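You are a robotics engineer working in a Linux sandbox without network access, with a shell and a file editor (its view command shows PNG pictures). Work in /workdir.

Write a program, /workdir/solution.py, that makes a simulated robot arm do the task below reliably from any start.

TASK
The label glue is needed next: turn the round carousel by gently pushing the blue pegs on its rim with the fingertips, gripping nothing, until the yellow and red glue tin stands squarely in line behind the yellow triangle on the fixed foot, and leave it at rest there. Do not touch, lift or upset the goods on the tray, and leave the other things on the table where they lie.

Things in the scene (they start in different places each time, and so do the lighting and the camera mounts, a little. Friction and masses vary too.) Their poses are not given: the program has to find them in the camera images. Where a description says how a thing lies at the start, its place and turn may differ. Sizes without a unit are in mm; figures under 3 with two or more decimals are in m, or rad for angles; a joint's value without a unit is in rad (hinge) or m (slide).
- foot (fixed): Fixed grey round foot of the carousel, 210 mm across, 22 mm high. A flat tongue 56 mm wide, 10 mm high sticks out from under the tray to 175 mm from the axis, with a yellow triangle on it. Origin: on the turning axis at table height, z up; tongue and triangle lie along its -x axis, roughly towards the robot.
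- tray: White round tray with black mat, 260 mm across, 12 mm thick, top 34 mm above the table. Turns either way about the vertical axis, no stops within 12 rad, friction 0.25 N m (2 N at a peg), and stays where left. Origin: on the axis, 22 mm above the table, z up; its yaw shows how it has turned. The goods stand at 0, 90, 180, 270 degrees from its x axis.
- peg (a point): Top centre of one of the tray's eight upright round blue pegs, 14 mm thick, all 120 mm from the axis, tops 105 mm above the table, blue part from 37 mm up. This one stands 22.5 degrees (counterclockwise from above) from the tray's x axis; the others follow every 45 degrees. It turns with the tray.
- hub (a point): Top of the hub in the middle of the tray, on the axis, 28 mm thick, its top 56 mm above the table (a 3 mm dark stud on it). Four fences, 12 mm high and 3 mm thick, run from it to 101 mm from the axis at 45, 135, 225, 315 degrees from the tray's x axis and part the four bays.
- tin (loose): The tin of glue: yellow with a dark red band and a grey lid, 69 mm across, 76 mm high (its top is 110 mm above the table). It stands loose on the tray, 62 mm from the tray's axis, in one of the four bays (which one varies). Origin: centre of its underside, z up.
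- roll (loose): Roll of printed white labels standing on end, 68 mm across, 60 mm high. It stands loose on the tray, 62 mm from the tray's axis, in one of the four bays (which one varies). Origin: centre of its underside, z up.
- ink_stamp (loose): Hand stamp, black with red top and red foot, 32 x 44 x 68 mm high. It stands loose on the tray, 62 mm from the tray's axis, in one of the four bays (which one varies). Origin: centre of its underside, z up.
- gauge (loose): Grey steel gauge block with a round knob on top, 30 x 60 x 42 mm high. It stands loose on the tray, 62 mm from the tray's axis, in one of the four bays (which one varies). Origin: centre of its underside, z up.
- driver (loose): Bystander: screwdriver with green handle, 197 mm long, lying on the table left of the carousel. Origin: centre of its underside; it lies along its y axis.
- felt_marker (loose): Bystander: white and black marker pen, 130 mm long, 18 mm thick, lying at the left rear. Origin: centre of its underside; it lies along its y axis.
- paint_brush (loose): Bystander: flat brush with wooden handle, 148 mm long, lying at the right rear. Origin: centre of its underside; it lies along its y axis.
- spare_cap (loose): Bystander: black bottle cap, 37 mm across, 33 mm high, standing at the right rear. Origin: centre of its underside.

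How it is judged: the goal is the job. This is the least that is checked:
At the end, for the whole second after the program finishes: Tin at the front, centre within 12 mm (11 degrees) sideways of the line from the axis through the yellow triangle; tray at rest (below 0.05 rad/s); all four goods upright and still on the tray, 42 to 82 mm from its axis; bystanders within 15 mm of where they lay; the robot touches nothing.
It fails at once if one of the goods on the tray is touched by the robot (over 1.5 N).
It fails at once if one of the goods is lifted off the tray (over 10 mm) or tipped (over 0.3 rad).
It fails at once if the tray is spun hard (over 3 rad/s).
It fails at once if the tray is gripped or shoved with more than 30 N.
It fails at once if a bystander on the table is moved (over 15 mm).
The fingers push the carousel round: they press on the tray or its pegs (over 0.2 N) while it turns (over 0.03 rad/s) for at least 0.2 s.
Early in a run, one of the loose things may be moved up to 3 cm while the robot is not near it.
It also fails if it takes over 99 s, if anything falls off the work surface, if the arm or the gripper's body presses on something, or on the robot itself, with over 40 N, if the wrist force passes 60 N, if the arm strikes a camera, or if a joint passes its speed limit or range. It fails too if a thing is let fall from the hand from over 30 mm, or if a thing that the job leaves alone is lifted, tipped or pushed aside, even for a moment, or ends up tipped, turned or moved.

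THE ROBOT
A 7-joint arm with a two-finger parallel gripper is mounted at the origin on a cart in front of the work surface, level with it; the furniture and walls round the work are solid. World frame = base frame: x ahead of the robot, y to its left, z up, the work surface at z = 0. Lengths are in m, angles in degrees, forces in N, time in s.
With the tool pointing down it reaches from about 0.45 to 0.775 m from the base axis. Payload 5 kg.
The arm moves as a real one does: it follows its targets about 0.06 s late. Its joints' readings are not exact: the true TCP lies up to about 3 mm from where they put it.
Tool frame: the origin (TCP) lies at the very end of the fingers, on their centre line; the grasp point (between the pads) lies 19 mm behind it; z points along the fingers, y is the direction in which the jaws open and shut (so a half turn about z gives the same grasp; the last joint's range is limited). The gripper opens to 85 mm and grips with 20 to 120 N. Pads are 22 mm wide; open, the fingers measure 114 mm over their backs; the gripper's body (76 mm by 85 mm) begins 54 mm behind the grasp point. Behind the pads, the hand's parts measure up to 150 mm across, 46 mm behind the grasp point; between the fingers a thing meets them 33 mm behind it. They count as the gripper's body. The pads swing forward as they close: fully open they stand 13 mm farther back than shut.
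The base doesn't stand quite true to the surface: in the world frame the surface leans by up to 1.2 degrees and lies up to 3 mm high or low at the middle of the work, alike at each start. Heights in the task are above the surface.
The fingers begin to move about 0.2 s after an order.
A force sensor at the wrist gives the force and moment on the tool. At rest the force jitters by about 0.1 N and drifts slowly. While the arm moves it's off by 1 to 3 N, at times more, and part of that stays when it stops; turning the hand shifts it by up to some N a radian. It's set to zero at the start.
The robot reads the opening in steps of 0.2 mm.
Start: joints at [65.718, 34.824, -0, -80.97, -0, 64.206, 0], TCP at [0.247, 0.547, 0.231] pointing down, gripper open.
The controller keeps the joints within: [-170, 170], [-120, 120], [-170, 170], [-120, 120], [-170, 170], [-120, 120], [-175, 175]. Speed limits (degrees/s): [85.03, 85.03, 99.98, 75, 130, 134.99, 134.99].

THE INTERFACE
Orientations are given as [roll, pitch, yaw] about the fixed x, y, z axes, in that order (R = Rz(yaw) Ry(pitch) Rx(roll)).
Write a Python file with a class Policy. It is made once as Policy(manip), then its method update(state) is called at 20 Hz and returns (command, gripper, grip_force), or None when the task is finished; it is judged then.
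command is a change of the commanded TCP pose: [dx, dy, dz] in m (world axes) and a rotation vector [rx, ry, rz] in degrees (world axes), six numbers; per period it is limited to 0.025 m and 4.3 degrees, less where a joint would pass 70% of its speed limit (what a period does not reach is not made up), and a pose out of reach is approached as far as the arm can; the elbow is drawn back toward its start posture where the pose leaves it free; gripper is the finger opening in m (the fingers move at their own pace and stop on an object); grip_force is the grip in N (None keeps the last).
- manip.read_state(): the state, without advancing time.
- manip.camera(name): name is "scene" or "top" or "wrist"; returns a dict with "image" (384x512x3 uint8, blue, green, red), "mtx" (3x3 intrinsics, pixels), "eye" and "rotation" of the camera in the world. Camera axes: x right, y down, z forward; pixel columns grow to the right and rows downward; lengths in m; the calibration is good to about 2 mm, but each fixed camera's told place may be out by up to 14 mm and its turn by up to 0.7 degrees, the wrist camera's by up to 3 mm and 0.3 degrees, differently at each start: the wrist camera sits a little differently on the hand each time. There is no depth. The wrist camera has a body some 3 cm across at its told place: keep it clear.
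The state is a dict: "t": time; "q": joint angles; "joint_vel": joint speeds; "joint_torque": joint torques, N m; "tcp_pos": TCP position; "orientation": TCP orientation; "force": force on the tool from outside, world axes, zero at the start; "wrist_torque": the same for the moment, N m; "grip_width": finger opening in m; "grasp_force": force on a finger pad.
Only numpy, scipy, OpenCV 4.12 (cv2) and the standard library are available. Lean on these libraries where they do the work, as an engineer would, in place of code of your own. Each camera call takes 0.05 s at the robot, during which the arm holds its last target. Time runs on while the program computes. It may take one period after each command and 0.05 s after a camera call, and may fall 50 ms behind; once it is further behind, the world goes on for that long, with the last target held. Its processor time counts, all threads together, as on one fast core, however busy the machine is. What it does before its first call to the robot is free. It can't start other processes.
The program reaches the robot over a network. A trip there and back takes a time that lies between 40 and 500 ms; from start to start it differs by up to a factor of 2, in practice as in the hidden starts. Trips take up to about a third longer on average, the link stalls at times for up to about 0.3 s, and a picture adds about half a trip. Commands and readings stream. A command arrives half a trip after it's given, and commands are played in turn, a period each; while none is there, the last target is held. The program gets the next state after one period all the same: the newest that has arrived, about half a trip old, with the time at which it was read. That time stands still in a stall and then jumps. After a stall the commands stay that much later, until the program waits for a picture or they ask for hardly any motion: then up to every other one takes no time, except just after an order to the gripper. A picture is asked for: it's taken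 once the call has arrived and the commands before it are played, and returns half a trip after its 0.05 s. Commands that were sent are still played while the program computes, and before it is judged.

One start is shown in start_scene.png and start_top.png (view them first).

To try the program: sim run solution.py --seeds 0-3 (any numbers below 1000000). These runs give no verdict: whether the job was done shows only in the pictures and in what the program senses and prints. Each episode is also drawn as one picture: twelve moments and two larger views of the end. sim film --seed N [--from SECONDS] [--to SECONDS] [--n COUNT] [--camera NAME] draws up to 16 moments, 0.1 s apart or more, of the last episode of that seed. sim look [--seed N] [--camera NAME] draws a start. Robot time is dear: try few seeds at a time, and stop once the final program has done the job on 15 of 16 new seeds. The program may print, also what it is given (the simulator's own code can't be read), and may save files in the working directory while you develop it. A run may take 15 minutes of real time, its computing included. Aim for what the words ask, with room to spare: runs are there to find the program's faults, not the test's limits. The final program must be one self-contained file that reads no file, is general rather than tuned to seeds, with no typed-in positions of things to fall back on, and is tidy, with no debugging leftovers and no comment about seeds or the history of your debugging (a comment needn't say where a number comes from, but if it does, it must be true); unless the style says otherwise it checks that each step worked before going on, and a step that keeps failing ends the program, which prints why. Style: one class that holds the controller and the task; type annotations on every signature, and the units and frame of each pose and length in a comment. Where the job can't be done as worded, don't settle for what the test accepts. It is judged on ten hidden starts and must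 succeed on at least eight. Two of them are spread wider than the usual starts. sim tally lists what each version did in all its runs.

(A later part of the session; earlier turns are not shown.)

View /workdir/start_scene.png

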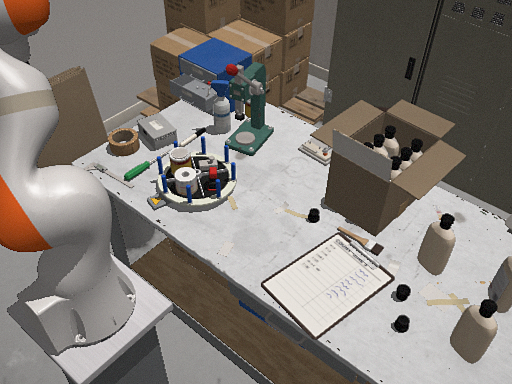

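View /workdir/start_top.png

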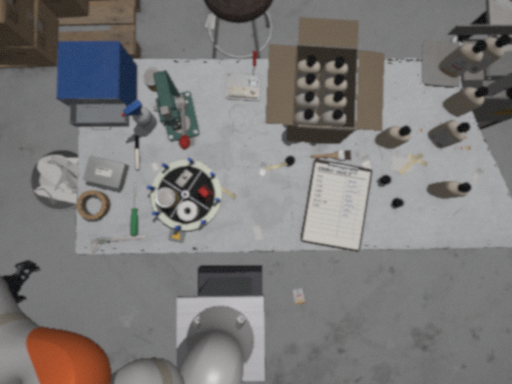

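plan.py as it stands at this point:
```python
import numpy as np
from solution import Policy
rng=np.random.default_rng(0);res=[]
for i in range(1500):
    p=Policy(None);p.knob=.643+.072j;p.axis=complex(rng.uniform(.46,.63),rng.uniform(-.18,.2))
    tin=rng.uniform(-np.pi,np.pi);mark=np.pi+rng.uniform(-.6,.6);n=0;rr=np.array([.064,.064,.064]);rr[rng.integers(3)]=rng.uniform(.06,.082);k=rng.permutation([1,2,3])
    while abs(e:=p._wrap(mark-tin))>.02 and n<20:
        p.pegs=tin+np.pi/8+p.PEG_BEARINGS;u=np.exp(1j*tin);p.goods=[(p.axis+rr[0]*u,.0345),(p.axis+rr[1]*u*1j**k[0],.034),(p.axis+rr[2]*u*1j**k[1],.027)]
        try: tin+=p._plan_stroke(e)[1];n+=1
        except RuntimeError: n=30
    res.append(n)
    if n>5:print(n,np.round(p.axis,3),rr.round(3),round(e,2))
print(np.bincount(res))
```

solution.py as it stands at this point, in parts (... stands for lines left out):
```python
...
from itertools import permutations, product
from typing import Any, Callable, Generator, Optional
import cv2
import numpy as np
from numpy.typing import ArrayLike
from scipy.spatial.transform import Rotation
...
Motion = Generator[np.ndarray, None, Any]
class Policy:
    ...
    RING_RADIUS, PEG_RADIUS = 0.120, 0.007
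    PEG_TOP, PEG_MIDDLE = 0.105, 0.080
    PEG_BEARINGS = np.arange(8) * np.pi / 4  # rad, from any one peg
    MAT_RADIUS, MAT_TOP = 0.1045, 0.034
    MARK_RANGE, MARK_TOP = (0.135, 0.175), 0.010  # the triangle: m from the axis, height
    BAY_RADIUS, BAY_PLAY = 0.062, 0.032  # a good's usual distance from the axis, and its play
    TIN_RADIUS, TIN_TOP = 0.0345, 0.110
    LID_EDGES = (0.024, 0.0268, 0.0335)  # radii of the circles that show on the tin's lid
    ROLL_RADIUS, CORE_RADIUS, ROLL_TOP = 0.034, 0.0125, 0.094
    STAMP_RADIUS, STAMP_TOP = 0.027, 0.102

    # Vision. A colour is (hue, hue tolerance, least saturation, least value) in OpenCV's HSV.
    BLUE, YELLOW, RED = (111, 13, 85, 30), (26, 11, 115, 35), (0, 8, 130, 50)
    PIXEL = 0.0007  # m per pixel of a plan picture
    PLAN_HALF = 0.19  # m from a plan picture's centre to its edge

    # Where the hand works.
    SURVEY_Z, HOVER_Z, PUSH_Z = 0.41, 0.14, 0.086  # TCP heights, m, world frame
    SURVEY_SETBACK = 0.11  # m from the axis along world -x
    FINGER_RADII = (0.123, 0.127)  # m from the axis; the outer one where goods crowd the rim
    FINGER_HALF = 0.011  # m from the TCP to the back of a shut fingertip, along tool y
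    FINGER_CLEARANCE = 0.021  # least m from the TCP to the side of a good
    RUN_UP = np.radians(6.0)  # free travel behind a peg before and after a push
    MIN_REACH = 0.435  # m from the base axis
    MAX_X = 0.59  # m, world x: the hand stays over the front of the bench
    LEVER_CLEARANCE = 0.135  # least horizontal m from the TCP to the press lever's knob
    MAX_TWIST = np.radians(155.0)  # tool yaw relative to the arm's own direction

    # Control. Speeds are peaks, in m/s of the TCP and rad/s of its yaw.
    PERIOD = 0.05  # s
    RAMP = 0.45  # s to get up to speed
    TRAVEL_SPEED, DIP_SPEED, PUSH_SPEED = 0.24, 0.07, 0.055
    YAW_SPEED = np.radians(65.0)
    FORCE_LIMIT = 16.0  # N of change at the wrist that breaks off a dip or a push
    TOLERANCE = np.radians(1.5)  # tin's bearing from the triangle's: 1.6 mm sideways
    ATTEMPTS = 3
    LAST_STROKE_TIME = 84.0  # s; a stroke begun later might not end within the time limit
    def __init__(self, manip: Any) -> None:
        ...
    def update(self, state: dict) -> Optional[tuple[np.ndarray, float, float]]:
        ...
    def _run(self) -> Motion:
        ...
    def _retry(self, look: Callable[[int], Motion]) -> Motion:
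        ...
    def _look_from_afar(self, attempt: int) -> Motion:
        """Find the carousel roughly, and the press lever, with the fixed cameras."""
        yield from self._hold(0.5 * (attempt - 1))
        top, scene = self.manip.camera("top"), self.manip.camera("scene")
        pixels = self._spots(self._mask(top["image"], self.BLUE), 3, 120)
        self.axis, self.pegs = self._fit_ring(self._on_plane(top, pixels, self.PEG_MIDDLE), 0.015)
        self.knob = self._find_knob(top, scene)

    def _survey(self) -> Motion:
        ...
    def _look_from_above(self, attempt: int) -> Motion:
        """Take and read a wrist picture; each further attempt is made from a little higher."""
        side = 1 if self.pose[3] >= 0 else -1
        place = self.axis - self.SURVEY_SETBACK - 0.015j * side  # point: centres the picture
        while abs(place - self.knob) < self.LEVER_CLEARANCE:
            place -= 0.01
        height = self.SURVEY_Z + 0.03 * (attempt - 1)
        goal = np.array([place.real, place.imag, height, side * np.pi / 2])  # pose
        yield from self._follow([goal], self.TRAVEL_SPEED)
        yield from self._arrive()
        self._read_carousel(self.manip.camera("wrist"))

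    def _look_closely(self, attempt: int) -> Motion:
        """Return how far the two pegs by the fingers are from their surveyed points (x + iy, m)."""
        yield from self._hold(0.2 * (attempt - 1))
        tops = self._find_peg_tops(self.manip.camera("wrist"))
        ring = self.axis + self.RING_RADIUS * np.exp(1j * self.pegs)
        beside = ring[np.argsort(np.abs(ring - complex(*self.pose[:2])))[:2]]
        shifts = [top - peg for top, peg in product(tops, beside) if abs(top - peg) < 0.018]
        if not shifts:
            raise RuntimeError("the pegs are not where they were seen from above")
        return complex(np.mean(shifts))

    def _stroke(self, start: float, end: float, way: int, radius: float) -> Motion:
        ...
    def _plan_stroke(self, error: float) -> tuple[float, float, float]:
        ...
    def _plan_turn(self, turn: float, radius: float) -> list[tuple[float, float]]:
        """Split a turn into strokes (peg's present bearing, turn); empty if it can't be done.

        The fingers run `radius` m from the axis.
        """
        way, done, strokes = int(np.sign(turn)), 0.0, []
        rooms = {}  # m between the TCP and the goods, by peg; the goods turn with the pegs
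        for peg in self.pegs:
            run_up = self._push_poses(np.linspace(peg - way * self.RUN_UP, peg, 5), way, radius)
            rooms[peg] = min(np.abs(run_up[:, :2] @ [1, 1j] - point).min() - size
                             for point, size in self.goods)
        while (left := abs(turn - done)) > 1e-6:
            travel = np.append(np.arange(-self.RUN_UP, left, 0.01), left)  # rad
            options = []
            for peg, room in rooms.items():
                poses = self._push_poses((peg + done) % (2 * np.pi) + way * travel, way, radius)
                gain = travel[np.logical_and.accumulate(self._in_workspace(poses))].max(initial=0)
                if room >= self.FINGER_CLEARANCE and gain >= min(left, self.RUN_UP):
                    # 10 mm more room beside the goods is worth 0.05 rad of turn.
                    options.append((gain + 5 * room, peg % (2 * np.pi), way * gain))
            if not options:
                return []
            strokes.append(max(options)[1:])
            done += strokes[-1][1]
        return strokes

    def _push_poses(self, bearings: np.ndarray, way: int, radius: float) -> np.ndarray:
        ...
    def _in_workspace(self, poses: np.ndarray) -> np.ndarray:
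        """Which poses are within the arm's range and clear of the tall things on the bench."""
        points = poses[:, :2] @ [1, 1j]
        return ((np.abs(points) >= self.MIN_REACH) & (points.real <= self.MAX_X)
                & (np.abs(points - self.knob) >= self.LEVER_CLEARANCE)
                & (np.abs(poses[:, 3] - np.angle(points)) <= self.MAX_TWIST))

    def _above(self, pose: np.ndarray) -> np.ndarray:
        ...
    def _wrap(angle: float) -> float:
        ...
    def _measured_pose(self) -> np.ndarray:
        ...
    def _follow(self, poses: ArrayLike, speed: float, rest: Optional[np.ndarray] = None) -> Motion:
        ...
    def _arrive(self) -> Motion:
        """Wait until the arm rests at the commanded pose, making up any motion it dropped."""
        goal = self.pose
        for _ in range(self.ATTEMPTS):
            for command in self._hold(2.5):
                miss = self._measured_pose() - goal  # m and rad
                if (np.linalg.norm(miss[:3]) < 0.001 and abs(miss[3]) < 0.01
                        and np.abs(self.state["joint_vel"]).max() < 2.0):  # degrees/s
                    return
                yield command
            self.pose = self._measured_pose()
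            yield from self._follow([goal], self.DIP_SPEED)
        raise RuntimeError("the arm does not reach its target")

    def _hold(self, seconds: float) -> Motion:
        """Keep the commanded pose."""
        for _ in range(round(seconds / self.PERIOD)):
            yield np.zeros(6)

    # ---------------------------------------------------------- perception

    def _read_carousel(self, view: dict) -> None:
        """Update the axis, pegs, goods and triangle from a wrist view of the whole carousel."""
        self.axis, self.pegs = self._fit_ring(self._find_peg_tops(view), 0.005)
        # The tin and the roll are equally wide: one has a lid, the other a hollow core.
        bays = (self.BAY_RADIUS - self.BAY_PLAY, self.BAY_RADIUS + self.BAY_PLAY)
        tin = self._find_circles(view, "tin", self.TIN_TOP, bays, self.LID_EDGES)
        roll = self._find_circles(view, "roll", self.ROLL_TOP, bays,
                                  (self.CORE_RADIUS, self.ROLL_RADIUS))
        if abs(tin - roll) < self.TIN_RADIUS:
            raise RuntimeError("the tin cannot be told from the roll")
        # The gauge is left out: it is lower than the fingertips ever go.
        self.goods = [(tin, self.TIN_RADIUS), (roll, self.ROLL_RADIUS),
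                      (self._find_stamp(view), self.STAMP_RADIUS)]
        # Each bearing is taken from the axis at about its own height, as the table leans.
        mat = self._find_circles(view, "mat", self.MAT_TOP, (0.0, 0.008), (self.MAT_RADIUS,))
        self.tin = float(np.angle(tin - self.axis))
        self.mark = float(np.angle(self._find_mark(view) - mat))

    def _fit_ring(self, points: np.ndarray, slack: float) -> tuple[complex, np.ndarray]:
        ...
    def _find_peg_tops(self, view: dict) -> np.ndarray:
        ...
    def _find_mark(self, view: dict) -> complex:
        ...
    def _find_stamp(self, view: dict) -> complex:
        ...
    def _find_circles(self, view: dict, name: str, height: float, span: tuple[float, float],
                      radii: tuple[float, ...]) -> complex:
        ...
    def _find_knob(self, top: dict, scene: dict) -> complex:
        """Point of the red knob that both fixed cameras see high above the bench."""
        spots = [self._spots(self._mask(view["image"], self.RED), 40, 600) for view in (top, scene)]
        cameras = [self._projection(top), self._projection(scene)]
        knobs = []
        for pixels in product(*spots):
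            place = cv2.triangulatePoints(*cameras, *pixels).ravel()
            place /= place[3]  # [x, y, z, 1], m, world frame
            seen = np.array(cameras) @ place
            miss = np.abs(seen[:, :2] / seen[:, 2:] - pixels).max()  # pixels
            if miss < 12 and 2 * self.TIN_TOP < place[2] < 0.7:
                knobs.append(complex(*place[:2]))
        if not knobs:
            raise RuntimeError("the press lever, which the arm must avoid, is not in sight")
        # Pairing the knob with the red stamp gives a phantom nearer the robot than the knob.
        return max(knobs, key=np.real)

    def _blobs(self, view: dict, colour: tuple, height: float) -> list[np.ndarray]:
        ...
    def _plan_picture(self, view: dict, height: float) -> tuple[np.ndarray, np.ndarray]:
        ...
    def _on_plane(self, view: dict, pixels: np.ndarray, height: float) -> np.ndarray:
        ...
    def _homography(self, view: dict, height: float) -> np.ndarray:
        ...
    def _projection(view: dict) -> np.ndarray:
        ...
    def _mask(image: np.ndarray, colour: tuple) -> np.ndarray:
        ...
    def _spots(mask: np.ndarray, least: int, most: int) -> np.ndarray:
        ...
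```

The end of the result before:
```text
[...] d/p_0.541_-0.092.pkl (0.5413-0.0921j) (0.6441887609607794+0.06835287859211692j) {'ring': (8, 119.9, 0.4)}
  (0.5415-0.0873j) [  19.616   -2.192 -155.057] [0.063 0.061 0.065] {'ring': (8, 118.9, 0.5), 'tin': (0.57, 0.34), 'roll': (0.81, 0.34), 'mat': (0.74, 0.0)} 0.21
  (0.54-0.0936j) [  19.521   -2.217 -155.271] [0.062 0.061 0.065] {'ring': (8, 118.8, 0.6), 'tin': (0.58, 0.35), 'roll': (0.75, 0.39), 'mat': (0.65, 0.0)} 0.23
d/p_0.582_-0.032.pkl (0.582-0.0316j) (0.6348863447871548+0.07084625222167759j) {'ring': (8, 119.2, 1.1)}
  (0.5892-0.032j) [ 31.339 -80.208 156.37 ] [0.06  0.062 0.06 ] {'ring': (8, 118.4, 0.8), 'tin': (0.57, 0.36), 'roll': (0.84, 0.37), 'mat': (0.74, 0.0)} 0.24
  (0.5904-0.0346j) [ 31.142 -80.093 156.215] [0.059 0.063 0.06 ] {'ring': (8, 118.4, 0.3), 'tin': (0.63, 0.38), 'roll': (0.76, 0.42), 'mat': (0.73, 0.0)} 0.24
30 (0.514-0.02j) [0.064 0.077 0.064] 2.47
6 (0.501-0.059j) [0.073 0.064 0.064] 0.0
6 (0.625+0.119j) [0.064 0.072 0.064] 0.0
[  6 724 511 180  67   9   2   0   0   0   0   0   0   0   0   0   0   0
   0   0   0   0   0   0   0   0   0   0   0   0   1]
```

```bash
cd /workdir; python3 - <<'E'
s=open('solution.py').read()
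s=s.replace("""                    # 10 mm more room beside the goods is worth 0.05 rad of turn.
                    options.append((gain + 5 * room, peg""","""                    # Finishing comes first; then 10 mm more room is worth 0.05 rad of turn.
                    merit = (gain >= left, gain + 5 * room)
                    options.append((merit, peg""")
open('solution.py','w').write(s)
E
grep -n merit solution.py; python3 mkdbg.py; sim run dbg.py --seeds 0-3
```

```text
224:                    merit = (gain >= left, gain + 5 * room)
225:                    options.append((merit, peg % (2 * np.pi), way * gain))
seed 0: ran (19.45 s, 0.37 s of it while the program computed)
  peaks (forces smoothed over 0.04 s; joint_speed as a share of its limit): {'wrist_N': 4.9, 'joint_speed': 0.33}
  printed:
    tag 0.557_-0.017 knob (0.654+0.069j)
    t=7.0 err=-53.6 mark=152.5 [ 60. +0.j   1.+64.j -61. -5.j] (8, 119.1) (0.58, 0.33) (0.75, 0.38) (0.76, 0.0)
      stroke 273.7->220.2 shift (2.7-1.7j) F 8.4 r 0.123 True
    t=17.5 err=1.2 mark=152.3 [ 60. -0.j   1.+63.j -59. -3.j] (8, 119.0) (0.6, 0.33) (0.77, 0.37) (0.76, 0.0)
    Done: the tin stands 1.2 degrees off the triangle's line.
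seed 1: ran (19.32 s, 0.29 s of it while the program computed)
  peaks (forces smoothed over 0.04 s; joint_speed as a share of its limit): {'wrist_N': 3.63, 'joint_speed': 0.3}
  printed:
    tag 0.554_0.065 knob (0.644+0.072j)
    t=6.6 err=48.0 mark=-154.1 [ 62. +0.j  -0.+63.j -61. -1.j] (8, 118.9) (0.62, 0.31) (0.75, 0.41) (0.75, 0.0)
      stroke 225.0->273.0 shift (4.2+0.9j) F 3.4 r 0.123 True
    t=17.2 err=-0.9 mark=-154.0 [ 62. +0.j   1.+64.j -61. -1.j] (8, 118.9) (0.61, 0.38) (0.73, 0.42) (0.76, 0.0)
    Done: the tin stands 0.9 degrees off the triangle's line.
seed 2: ran (18.22 s, 0.37 s of it while the program computed)
  peaks (forces smoothed over 0.04 s; joint_speed as a share of its limit): {'wrist_N': 4.41, 'joint_speed': 0.35}
  printed:
    tag 0.533_0.029 knob (0.65+0.08j)
    t=5.0 err=62.4 mark=156.5 [ 62. +0.j   0.+59.j -76.-14.j] (8, 119.0) (0.57, 0.36) (0.84, 0.41) (0.8, 0.0)
      stroke 252.0->312.5 shift (1.5-1.3j) F 6.5 r 0.123 True
    t=16.1 err=1.0 mark=156.6 [ 62. +0.j   0.+60.j -74.-16.j] (8, 119.0) (0.59, 0.36) (0.81, 0.39) (0.75, 0.0)
    Done: the tin stands 1.0 degrees off the triangle's line.
seed 3: ran (42.32 s, 0.68 s of it while the program computed)
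  peaks (forces smoothed over 0.04 s; joint_speed as a share of its limit): {'wrist_N': 4.25, 'joint_speed': 0.37}
  printed:
    tag 0.514_-0.075 knob (0.642+0.066j)
    t=8.4 err=150.0 mark=-175.0 [ 63. +0.j -62. -2.j   6.+66.j] (8, 119.4) (0.58, 0.34) (0.73, 0.36) (0.75, 0.0)
      stroke 239.2->317.4 shift (3-1.4j) F 5.6 r 0.123 True
    t=20.3 err=69.3 mark=-175.2 [ 62. +0.j -63. -1.j   9.+66.j] (8, 119.4) (0.65, 0.37) (0.77, 0.37) (0.76, 0.0)
      stroke 274.3->315.3 shift (2.3-2j) F 4.6 r 0.123 True
    t=30.5 err=27.6 mark=-175.2 [ 63. -0.j -63. -2.j   9.+64.j] (8, 119.5) (0.56, 0.31) (0.74, 0.39) (0.77, 0.0)
      stroke 271.7->298.6 shift (2.3-2j) F 8.2 r 0.123 True
    t=40.2 err=-0.4 mark=-174.9 [ 62. -0.j -63. -1.j   9.+63.j] (8, 119.3) (0.55, 0.32) (0.74, 0.36) (0.76, 0.0)
    Done: the tin stands 0.4 degrees off the triangle's line.
seed 0 drawn, picture: /workdir/pics/film_9_0.png
seed 1 drawn, picture: /workdir/pics/film_9_1.png
seed 2 drawn, picture: /workdir/pics/film_9_2.png
seed 3 drawn, picture: /workdir/pics/film_9_3.png
4 run
```

View /workdir/pics/film_9_3.png

```bash
cd /workdir; f=$(sim film --seed 0 --from 10 --to 16 --n 12 --camera wrist | grep -o '/workdir.*png'); cp $f pics/m.png
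```

View /workdir/pics/m.png

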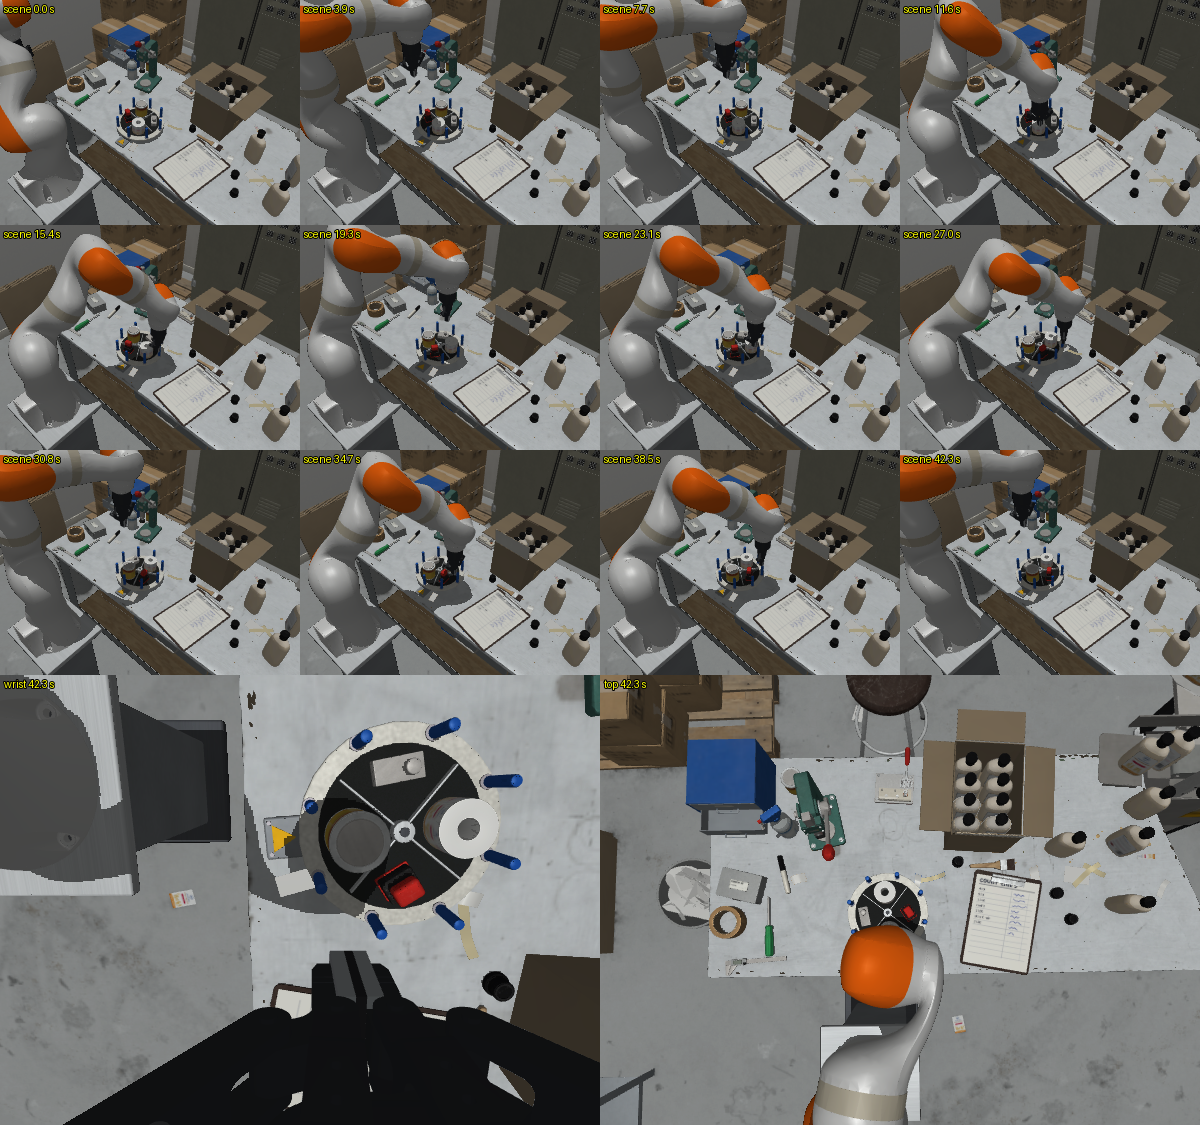

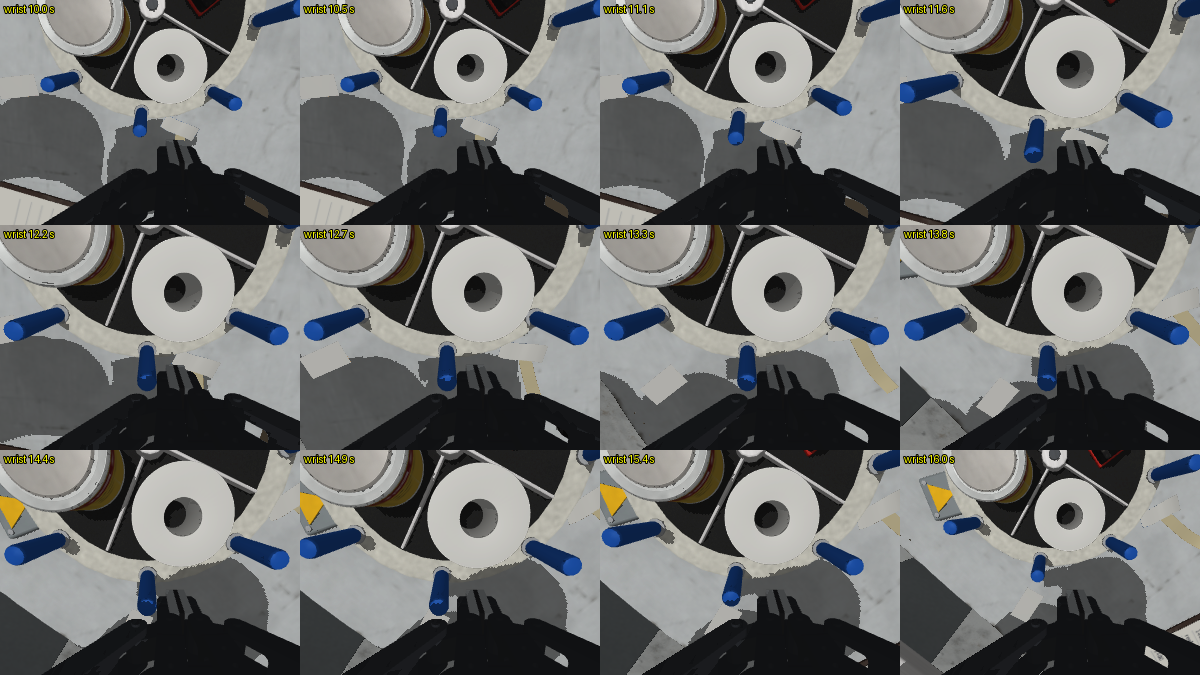

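```bash
cd /workdir; sed -i 's/FINGER_HALF = 0.011 /FINGER_HALF = 0.0135 /' solution.py; python3 mkdbg.py
for s in $(seq 10 39); do f=$(sim look --seed $s --camera top | grep -o '/workdir.*png'); cp $f d/top_$s.png; done
python3 -c "
import cv2,numpy as np
I=[cv2.putText(cv2.resize(cv2.imread(f'd/top_{s}.png')[110:260,130:330],None,fx=1.6,fy=1.6),str(s),(5,230),0,.8,(0,0,255),2) for s in range(10,40)]
cv2.imwrite('pics/m.png',np.vstack([np.hstack(I[k:k+6]) for k in range(0,30,6)]))"
```

View /workdir/pics/m.png

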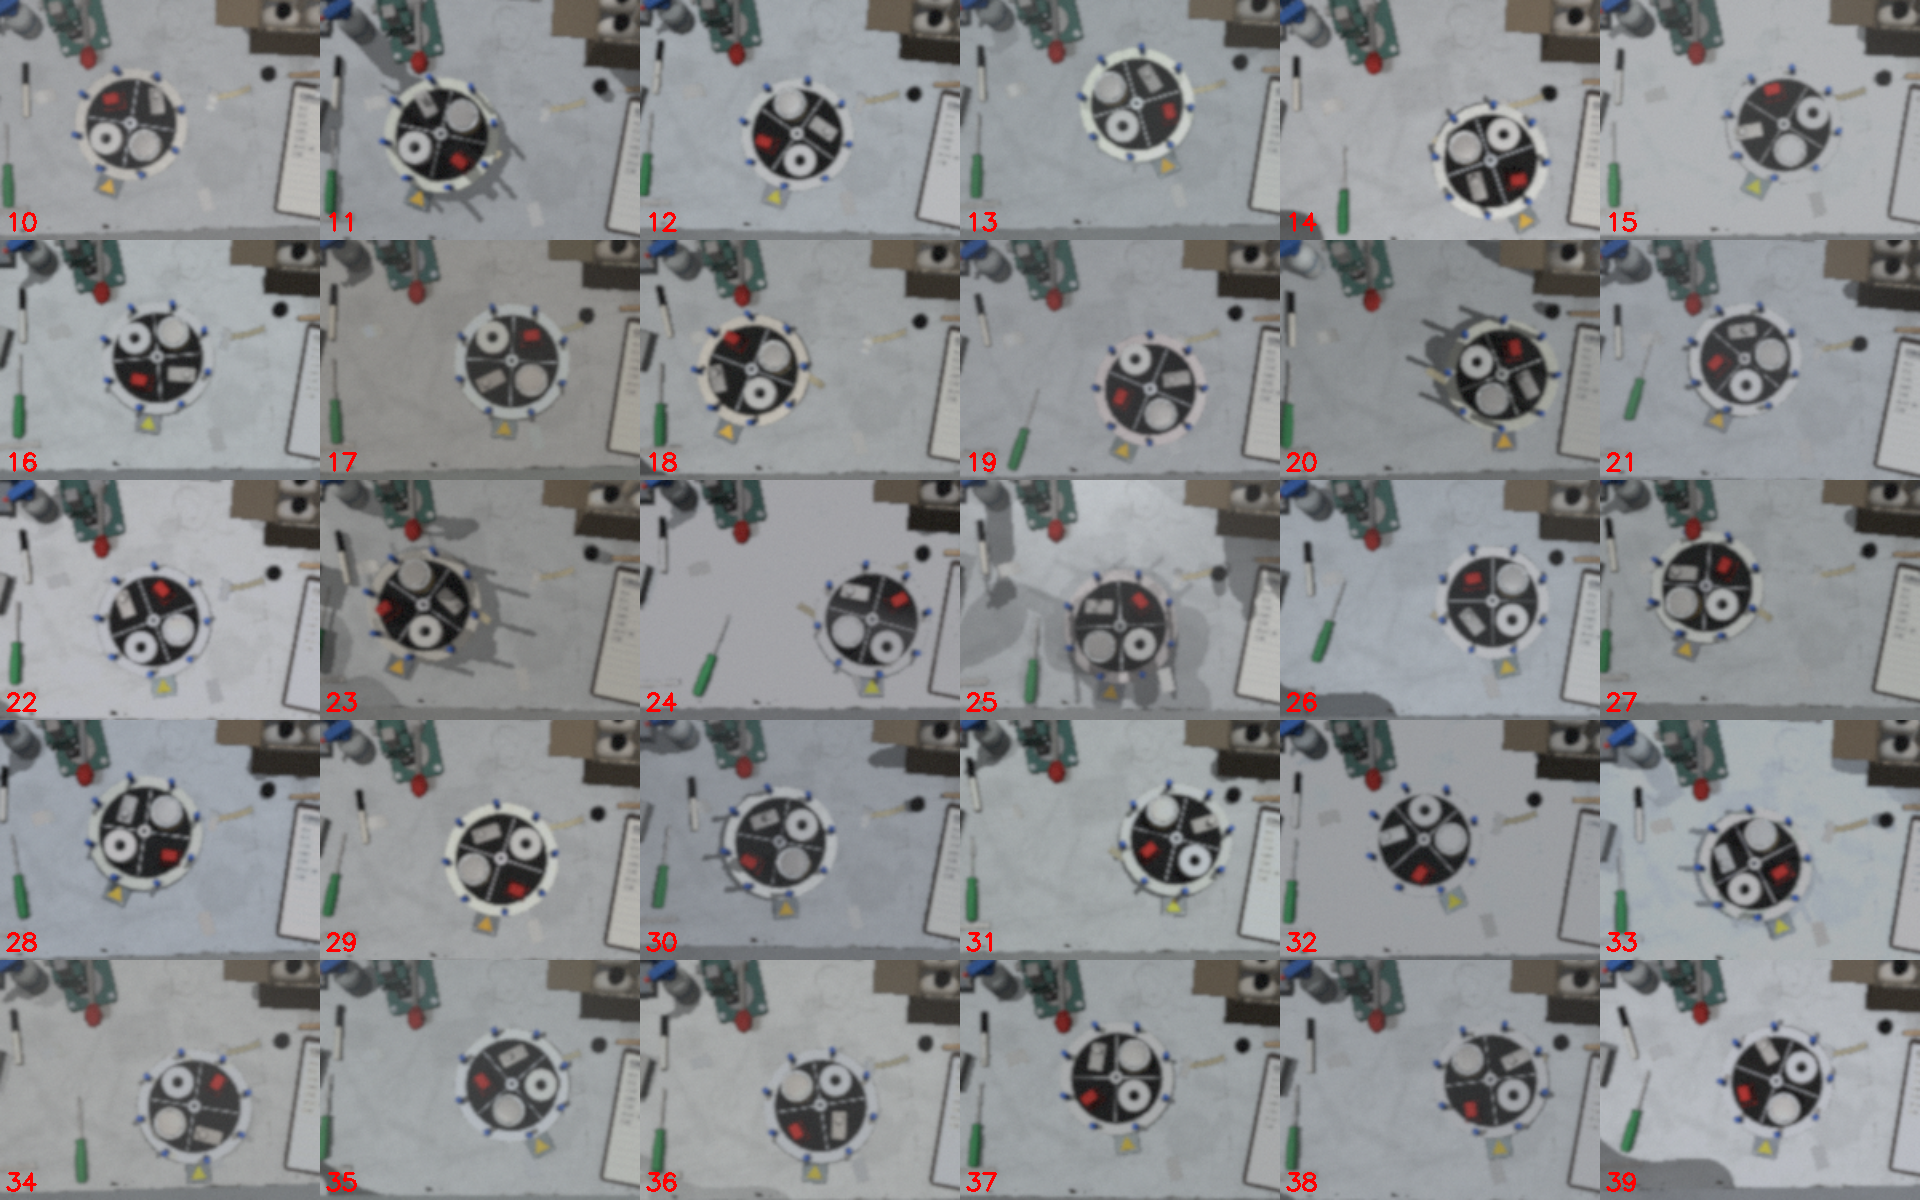

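```bash
cd /workdir; for s in $(seq 10 39); do f=$(sim look --seed $s --camera scene | grep -o '/workdir.*png'); cp $f d/scene_$s.png; done
cat > off3.py <<'E'
from off import *
st,c=pickle.load(open(sorted(glob.glob('d/start*'))[0],'rb'))
for s in range(10,40):
    o={k:dict(c[k],image=cv2.imread(f'd/{k}_{s}.png')) for k in('top','scene')}
    class M: camera=staticmethod(lambda n:o[n])
    out=[]
    for sat in(45,60,85,110,130):
        p=Policy(M);p.sc={};p.BLUE=(*p.BLUE[:2],sat,p.BLUE[3])
        try:list(p._look_from_afar(1))
        except RuntimeError as e:pass
        out.append(p.sc.get('ring',(0,))[0])
    A=[]
    for k,sl in(('top',np.s_[125:160,170:210]),('scene',np.s_[50:95,205:255])):
        im=p._picture(k)['image'] if hasattr(p,'_picture') else o[k]['image']
        A.append(int(p._mask(im,p.RED)[sl].sum()))
    print(s,out,A,[np.percentile(o[k]['image'],[.2,99]) for k in o])
E
python3 off3.py
```

```text
10 [8, 8, 8, 8, 0] [65, 113] [array([ 21., 186.]), array([ 16., 233.])]
11 [8, 8, 8, 8, 5] [87, 117] [array([ 17., 173.]), array([  1., 215.])]
12 [8, 8, 8, 7, 5] [84, 120] [array([ 16., 184.]), array([  0., 232.])]
13 [8, 8, 8, 7, 0] [48, 120] [array([ 26., 182.]), array([  1., 229.])]
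14 [8, 8, 8, 8, 7] [89, 101] [array([ 19., 190.]), array([ 16., 229.])]
15 [8, 8, 8, 7, 0] [19, 109] [array([ 28., 181.]), array([  0., 237.])]
16 [8, 8, 8, 8, 6] [84, 120] [array([ 16., 181.]), array([  0., 241.])]
17 [8, 8, 7, 0, 0] [68, 121] [array([ 23., 160.]), array([  3., 247.])]
18 [8, 8, 8, 8, 5] [84, 121] [array([ 18., 176.]), array([ 15., 245.])]
19 [8, 8, 8, 0, 0] [47, 118] [array([ 19., 175.]), array([  0., 222.])]
20 [8, 8, 8, 7, 5] [88, 111] [array([ 19., 155.]), array([  6., 235.])]
21 [8, 8, 8, 0, 0] [26, 121] [array([ 22., 179.]), array([  0., 247.])]
22 [8, 8, 8, 8, 0] [84, 105] [array([ 17., 189.]), array([ 14., 237.])]
23 [8, 8, 8, 8, 8] [89, 119] [array([ 15., 158.]), array([ 15., 239.])]
24 [8, 8, 8, 8, 0] [89, 107] [array([ 13., 166.]), array([  0., 247.])]
25 [8, 8, 8, 0, 0] [50, 109] [array([ 33., 195.]), array([  0., 231.])]
26 [8, 8, 8, 7, 0] [66, 109] [array([ 21., 181.]), array([  2., 244.])]
27 [7, 7, 7, 7, 7] [98, 124] [array([ 15., 168.]), array([  2., 245.])]
28 [8, 8, 8, 8, 6] [87, 99] [array([ 17., 183.]), array([ 14., 231.])]
29 [8, 8, 8, 7, 0] [86, 113] [array([ 17., 181.]), array([  4., 238.])]
30 [8, 8, 8, 8, 0] [65, 107] [array([ 20., 168.]), array([  3., 235.])]
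31 [8, 8, 8, 8, 5] [84, 106] [array([ 17., 187.]), array([ 19., 248.])]
32 [8, 8, 8, 8, 6] [83, 110] [array([ 13., 161.]), array([  0., 247.])]
33 [8, 8, 8, 8, 8] [87, 102] [array([ 17., 179.]), array([ 16., 218.])]
34 [8, 8, 8, 5, 0] [9, 115] [array([ 30., 177.]), array([ 20., 244.])]
35 [8, 8, 8, 0, 0] [4, 112] [array([ 30., 177.]), array([  0., 232.])]
36 [8, 8, 8, 6, 0] [69, 121] [array([ 20., 175.]), array([  0., 240.])]
37 [8, 8, 8, 8, 5] [86, 94] [array([ 14., 168.]), array([ 15., 243.])]
38 [8, 8, 8, 8, 0] [61, 116] [array([ 19., 166.]), array([  0., 243.])]
39 [8, 8, 8, 8, 7] [83, 117] [array([ 17., 191.]), array([  8., 230.])]
```

```bash
cd /workdir; python3 - <<'E'
s=open('solution.py').read()
s=s.replace('self.manip.camera(','self._picture(')
s=s.replace('''    def _read_carousel(''','''    def _picture(self, camera: str) -> dict:
        """Take a view and remove its haze, so that colours keep their saturation."""
        view = self.manip.camera(camera)
        black = float(np.percentile(view["image"][::2, ::2], 0.2))
        return {**view, "image": cv2.subtract(view["image"], (black, black, black, 0))}

    def _read_carousel(''')
s=s.replace("(111, 13, 85, 30), (26, 11, 115, 35), (0, 8, 130, 50)","(111, 13, 80, 25), (26, 12, 110, 30), (0, 8, 105, 35)")
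open('solution.py','w').write(s)
E
python3 off3.py | cut -c1-34
cat > off4.py <<'E'
from off import *
st,c=pickle.load(open(sorted(glob.glob('d/start*'))[0],'rb'))
p=Policy(None)
for s in range(10,40):
    o={k:dict(c[k],image=cv2.imread(f'd/{k}_{s}.png')) for k in('top','scene')}
    class M: camera=staticmethod(lambda n:o[n])
    p.manip=M
    print(s,[p._spots(p._mask(p._picture(k)['image'],p.RED),40,600).astype(int).tolist() for k in o])
E
python3 off4.py; python3 off.py | grep '^d/'; python3 mkdbg.py; sim run dbg.py --seeds 23-25;  sim run dbg.py --seeds 27
```

```text
10 [8, 8, 8, 8, 7] [100, 118] [arr
11 [8, 8, 8, 8, 8] [111, 120] [arr
12 [8, 8, 8, 8, 7] [102, 123] [arr
13 [8, 8, 8, 8, 7] [100, 121] [arr
14 [8, 8, 8, 8, 8] [112, 113] [arr
15 [8, 8, 8, 8, 8] [102, 111] [arr
16 [8, 8, 8, 8, 8] [103, 123] [arr
17 [8, 8, 8, 7, 0] [106, 127] [arr
18 [8, 8, 8, 8, 8] [103, 127] [arr
19 [8, 8, 8, 8, 0] [91, 121] [arra
20 [8, 8, 8, 8, 8] [111, 114] [arr
21 [8, 8, 8, 8, 0] [90, 123] [arra
22 [8, 8, 8, 8, 8] [101, 112] [arr
23 [8, 8, 8, 8, 8] [112, 126] [arr
24 [8, 8, 8, 8, 8] [106, 113] [arr
25 [8, 8, 8, 8, 8] [100, 114] [arr
26 [8, 8, 8, 8, 6] [98, 112] [arra
27 [7, 7, 7, 7, 7] [124, 130] [arr
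28 [8, 8, 8, 8, 8] [112, 114] [arr
29 [8, 8, 8, 8, 7] [108, 116] [arr
30 [8, 8, 8, 8, 8] [102, 109] [arr
31 [8, 8, 8, 8, 8] [107, 123] [arr
32 [8, 8, 8, 8, 8] [101, 112] [arr
33 [8, 8, 8, 8, 8] [104, 111] [arr
34 [8, 8, 8, 8, 7] [100, 125] [arr
35 [8, 8, 8, 8, 7] [90, 114] [arra
36 [8, 8, 8, 8, 5] [102, 125] [arr
37 [8, 8, 8, 8, 8] [101, 114] [arr
38 [8, 8, 8, 8, 8] [101, 122] [arr
39 [8, 8, 8, 8, 8] [103, 120] [arr
10 [[[252, 61], [184, 145], [199, 171], [44, 363], [112, 364]], [[34, 21], [228, 71], [223, 160]]]
11 [[[264, 65], [191, 148], [217, 210], [34, 362]], [[237, 75], [216, 187], [215, 201]]]
12 [[[263, 62], [190, 143], [208, 199], [39, 354]], [[231, 68]]]
13 [[[261, 54], [189, 141], [260, 179], [57, 343], [100, 358], [43, 371]], [[228, 65], [260, 189], [260, 204]]]
14 [[[258, 64], [188, 148], [278, 222], [35, 372], [110, 376]], [[23, 34], [224, 79], [251, 234]]]
15 [[[262, 58], [189, 142], [237, 165]], [[226, 72], [252, 173]]]
16 [[[193, 142], [217, 197]], [[232, 72], [215, 180], [216, 194]]]
17 [[[260, 54], [190, 141], [261, 169]], [[227, 73], [272, 190], [273, 205]]]
18 [[[263, 63], [193, 144], [187, 172], [50, 361], [109, 349]], [[34, 49], [231, 80], [213, 158], [21, 278]]]
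19 [[[188, 146], [230, 208]], [[233, 77], [223, 198], [234, 225]]]
20 [[[255, 60], [187, 146], [276, 178]], [[221, 74], [283, 202], [283, 217], [244, 222]]]
21 [[[187, 149], [201, 186]], [[236, 75], [222, 168]]]
22 [[[264, 66], [193, 150], [230, 179], [57, 361], [59, 347], [71, 348], [90, 351], [110, 370]], [[26, 34], [227, 74], [242, 175], [27, 268]]]
23 [[[259, 60], [187, 140], [169, 189], [38, 351], [78, 344], [48, 344], [64, 356], [51, 352], [103, 359], [100, 370]], [[40, 19], [234, 69], [188, 155], [22, 257]]]
24 [[[265, 55], [193, 141], [291, 184], [49, 343], [83, 346], [104, 356], [116, 372]], [[219, 77], [281, 216], [236, 220], [282, 231]]]
25 [[[189, 140], [241, 184]], [[232, 82], [250, 199], [206, 210], [250, 214]]]
26 [[[187, 146], [250, 171], [64, 345], [37, 365], [102, 364]], [[225, 71], [265, 180], [265, 195], [286, 199]]]
27 [[[260, 58], [187, 139], [207, 162], [45, 346]], [[229, 69], [232, 159], [233, 173]]]
28 [[[182, 143], [235, 194], [31, 362]], [[27, 42], [9, 57], [220, 75], [235, 193], [19, 280]]]
29 [[[262, 66], [191, 150], [252, 215], [88, 358], [41, 368]], [[222, 78], [220, 196], [232, 213], [233, 227]]]
30 [[[194, 139], [198, 197], [49, 352], [50, 343], [56, 355], [114, 370]], [[224, 69], [190, 170], [190, 185]]]
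31 [[[189, 141], [248, 190], [86, 340], [43, 362]], [[30, 30], [232, 72], [249, 194]]]
32 [[[188, 146], [218, 205]], [[220, 74], [206, 189], [239, 191]]]
33 [[[192, 152], [243, 205], [51, 348], [70, 351], [42, 368]], [[19, 42], [224, 73], [233, 193], [26, 273]]]
34 [[[257, 54], [187, 143], [265, 186]], [[25, 35], [230, 78], [264, 207]]]
35 [[[261, 61], [189, 145], [230, 185]], [[224, 64], [236, 174]]]
36 [[[264, 65], [194, 147], [227, 216], [61, 344], [44, 354], [100, 359], [54, 359], [68, 359], [103, 376]], [[227, 68], [231, 178], [209, 190], [212, 205]]]
37 [[[265, 64], [194, 147], [210, 195], [43, 357], [79, 347], [102, 360]], [[50, 30], [30, 47], [238, 80], [220, 179], [40, 260]]]
38 [[[189, 147], [248, 202], [31, 366]], [[231, 73], [244, 198]]]
39 [[[263, 57], [192, 142], [220, 194], [53, 340], [101, 348], [50, 361]], [[42, 24], [32, 43], [232, 72], [221, 178], [36, 260]]]
d/p_0.514_-0.075.pkl (0.5142-0.0748j) (0.6429563840094048+0.06583184807485168j) {'ring': (8, 120.7, 0.9)}
d/p_0.533_0.029.pkl (0.5328+0.0292j) (0.6505862552569118+0.08041871550102113j) {'ring': (8, 121.7, 0.9)}
d/p_0.541_-0.092.pkl (0.5416-0.0921j) (0.6446144843100049+0.06802680304466462j) {'ring': (8, 120.1, 0.9)}
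d/p_0.582_-0.032.pkl (0.5819-0.0319j) (0.635150160053985+0.07093947044752898j) {'ring': (8, 119.2, 0.9)}
seed 23: ran (44.19 s, 0.56 s of it while the program computed)
  peaks (forces smoothed over 0.04 s; joint_speed as a share of its limit): {'wrist_N': 3.79, 'joint_speed': 0.51}
  printed:
    tag 0.547_0.083 knob (0.643+0.061j)
    t=6.3 err=145.8 mark=157.8 [ 63. +0.j -61. +0.j   1.+80.j] (8, 119.4) (0.56, 0.35) (0.8, 0.35) (0.73, 0.0)
      stroke 259.5->280.5 shift (2-0.6j) F 4.6 r 0.123 True
    t=15.8 err=125.2 mark=157.9 [ 63. -0.j -61. -0.j   2.+81.j] (8, 119.4) (0.58, 0.38) (0.79, 0.39) (0.75, 0.0)
      stroke 100.4->178.8 shift (1.5-1.1j) F 9.0 r 0.123 True
    t=31.7 err=47.0 mark=157.8 [ 62. +0.j -62. -0.j   3.+80.j] (8, 119.2) (0.55, 0.38) (0.81, 0.36) (0.73, 0.0)
      stroke 88.6->135.9 shift (2.6-2.8j) F 6.2 r 0.123 True
    t=42.1 err=0.0 mark=157.9 [ 62. +0.j -62. +0.j   3.+80.j] (8, 119.3) (0.58, 0.37) (0.83, 0.39) (0.74, 0.0)
    Done: the tin stands 0.0 degrees off the triangle's line.
seed 24: ran (37.07 s, 0.62 s of it while the program computed)
  peaks (forces smoothed over 0.04 s; joint_speed as a share of its limit): {'wrist_N': 5.62, 'joint_speed': 0.53}
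  printed:
    tag 0.503_-0.151 knob (0.64+0.083j)
    t=10.0 err=63.1 mark=-179.3 [ 60. -0.j   1.+67.j -64. -8.j] (8, 119.4) (0.68, 0.38) (0.86, 0.43) (0.8, 0.0)
      stroke 232.1->295.3 shift (5.1-1.6j) F 4.5 r 0.123 True
    t=22.0 err=-1.6 mark=-179.3 [ 59. -0.j   1.+68.j -64.-10.j] (8, 119.2) (0.7, 0.36) (0.74, 0.42) (0.73, 0.0)
      stroke 71.7->70.1 shift (7.6-10.4j) F 1.0 r 0.123 True
    t=34.7 err=1.4 mark=-179.6 [ 60. +0.j   0.+68.j -65. -9.j] (8, 119.4) (0.69, 0.36) (0.8, 0.43) (0.77, 0.0)
    Done: the tin stands 1.4 degrees off the triangle's line.
seed 25: ran (20.62 s, 0.3 s of it while the program computed)
  peaks (forces smoothed over 0.04 s; joint_speed as a share of its limit): {'wrist_N': 3.41, 'joint_speed': 0.37}
  printed:
    tag 0.491_-0.037 knob (0.644+0.058j)
    t=7.5 err=33.7 mark=172.7 [ 63. -0.j   0.+61.j -64. -1.j] (8, 118.9) (0.58, 0.37) (0.87, 0.41) (0.79, 0.0)
      stroke 251.1->284.8 shift (3.2-1.6j) F 3.8 r 0.123 True
    t=18.2 err=0.7 mark=172.6 [ 63. +0.j   1.+61.j -64. -2.j] (8, 119.1) (0.55, 0.35) (0.86, 0.41) (0.71, 0.0)
    Done: the tin stands 0.7 degrees off the triangle's line.
seed 23 drawn, picture: /workdir/pics/film_12_23.png
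seed 24 drawn, picture: /workdir/pics/film_12_24.png
seed 25 drawn, picture: /workdir/pics/film_12_25.png
3 run
seed 27: ran (19.15 s, 0.26 s of it while the program computed)
  peaks (forces smoothed over 0.04 s; joint_speed as a share of its limit): {'wrist_N': 5.47, 'joint_speed': 0.46}
  printed:
    tag 0.589_0.085 knob (0.65+0.07j)
    t=5.9 err=27.5 mark=161.5 [ 61. +0.j  -0.+61.j -57. +2.j] (8, 118.6) (0.65, 0.38) (0.87, 0.43) (0.84, 0.0)
      stroke 200.3->227.8 shift (3.2-4.1j) F 4.7 r 0.123 True
    t=16.9 err=-1.4 mark=161.5 [ 61. +0.j   1.+61.j -56. +1.j] (8, 118.6) (0.64, 0.35) (0.79, 0.41) (0.76, 0.0)
    Done: the tin stands 1.4 degrees off the triangle's line.
seed 27 drawn, picture: /workdir/pics/film_13_27.png
1 run
```

```bash
cd /workdir; f=$(sim film --seed 23 --from 11.5 --to 14.5 --n 4 --camera top | grep -o '/workdir.*png'); g=$(sim film --seed 23 --from 33.5 --to 37 --n 4 --camera top | grep -o '/workdir.*png'); h=$(sim film --seed 3 --from 16 --to 19 --n 4 --camera top | grep -o '/workdir.*png'); python3 -c "
import cv2,numpy as np
I=[cv2.imread(x) for x in ('$f','$g','$h')];print(I[0].shape)
m=np.vstack(I);k=min(2000/m.shape[1],2000/m.shape[0])
cv2.imwrite('pics/m.png',cv2.resize(m,None,fx=k,fy=k))"
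```

View /workdir/pics/m.png

```text
(900, 1200, 3)
```

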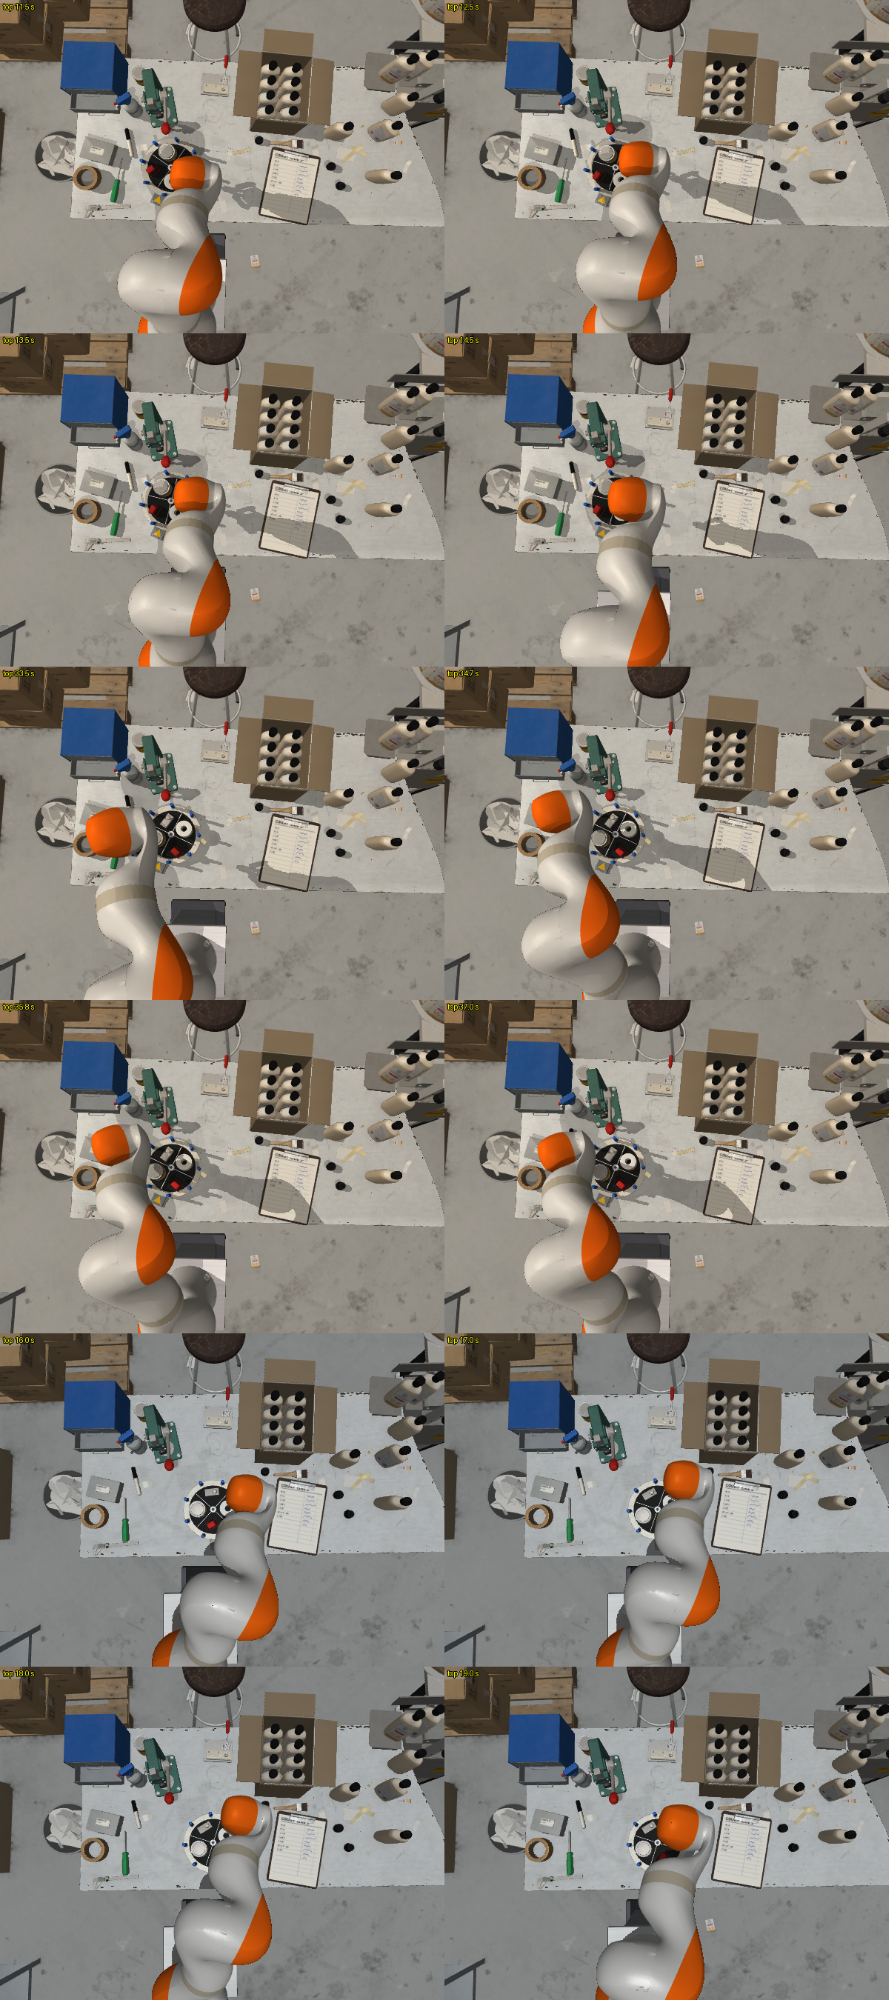

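```bash
cd /workdir; cat > ed.py <<'E'
s=open('solution.py').read()
def r(a,b):
    global s
    assert s.count(a)==1,a
    s=s.replace(a,b)
r("    LEVER_CLEARANCE = 0.135  # least horizontal m from the TCP to the press lever's knob\n","    WRIST_OFFSET = -0.012j  # x + iy, m, world axes: the wrist bulges to the right of the TCP\n    LEVER_CLEARANCE = 0.138  # least horizontal m from the wrist's middle to the lever's knob\n")
r("np.abs(points - self.knob)","np.abs(points + self.WRIST_OFFSET - self.knob)")
r("abs(top - peg) < 0.018","abs(top - peg) < 0.025")
r("""                if (np.linalg.norm(miss[:3]) < 0.001 and abs(miss[3]) < 0.01
                        and np.abs(self.state["joint_vel"]).max() < 2.0):  # degrees/s
""","""                if np.linalg.norm(miss[:3]) < 0.0005 and abs(miss[3]) < 0.003:
""")
r("""                    # Finishing comes first; then 10 mm more room is worth 0.05 rad of turn.
                    merit = (gain >= left, gain + 5 * room)
""","""                    # Finishing comes first; then a long turn, ample room and little hand swing.
                    swing = abs(poses[0, 3] - self.pose[3])  # rad
                    merit = (gain >= left, gain + 5 * min(room, 0.04) - 0.02 * swing)
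""")
r("if miss < 12 and 2 * self.TIN_TOP < place[2] < 0.7:","over_bench = place[0] > self.axis.real - self.RING_RADIUS\n            if miss < 12 and over_bench and 2 * self.TIN_TOP < place[2] < 0.7:")
open('solution.py','w').write(s)
E
python3 ed.py; python3 plan.py | tail; sim run solution.py --seeds 100-105 | grep -v drawn
```

```text
30 (0.511-0.069j) [0.064 0.075 0.064] -2.7
30 (0.514-0.02j) [0.064 0.077 0.064] 2.47
6 (0.501-0.059j) [0.073 0.064 0.064] 0.0
6 (0.625+0.119j) [0.064 0.072 0.064] 0.0
6 (0.511+0.025j) [0.08  0.064 0.064] 0.0
[  6 759 478 177  68   7   3   0   0   0   0   0   0   0   0   0   0   0
   0   0   0   0   0   0   0   0   0   0   0   0   2]
seed 100: ran (17.36 s, 0.34 s of it while the program computed)
  peaks (forces smoothed over 0.04 s; joint_speed as a share of its limit): {'wrist_N': 4.41, 'joint_speed': 0.38}
  printed:
    Done: the tin stands 0.5 degrees off the triangle's line.
seed 101: ran (19.13 s, 0.32 s of it while the program computed)
  peaks (forces smoothed over 0.04 s; joint_speed as a share of its limit): {'wrist_N': 5.5, 'joint_speed': 0.37}
  printed:
    Done: the tin stands 0.1 degrees off the triangle's line.
seed 102: ran (16.88 s, 0.31 s of it while the program computed)
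  peaks (forces smoothed over 0.04 s; joint_speed as a share of its limit): {'wrist_N': 5.41, 'joint_speed': 0.32}
  printed:
    Done: the tin stands 0.4 degrees off the triangle's line.
seed 103: ran (30.62 s, 0.53 s of it while the program computed)
  peaks (forces smoothed over 0.04 s; joint_speed as a share of its limit): {'wrist_N': 4.66, 'joint_speed': 0.51}
  printed:
    Done: the tin stands 0.7 degrees off the triangle's line.
seed 104: ran (19.87 s, 0.33 s of it while the program computed)
  peaks (forces smoothed over 0.04 s; joint_speed as a share of its limit): {'wrist_N': 5.16, 'joint_speed': 0.51}
  printed:
    Done: the tin stands 1.1 degrees off the triangle's line.
seed 105: ran (17.52 s, 0.25 s of it while the program computed)
  peaks (forces smoothed over 0.04 s; joint_speed as a share of its limit): {'wrist_N': 4.1, 'joint_speed': 0.31}
  printed:
    Done: the tin stands 0.1 degrees off the triangle's line.
6 run
```

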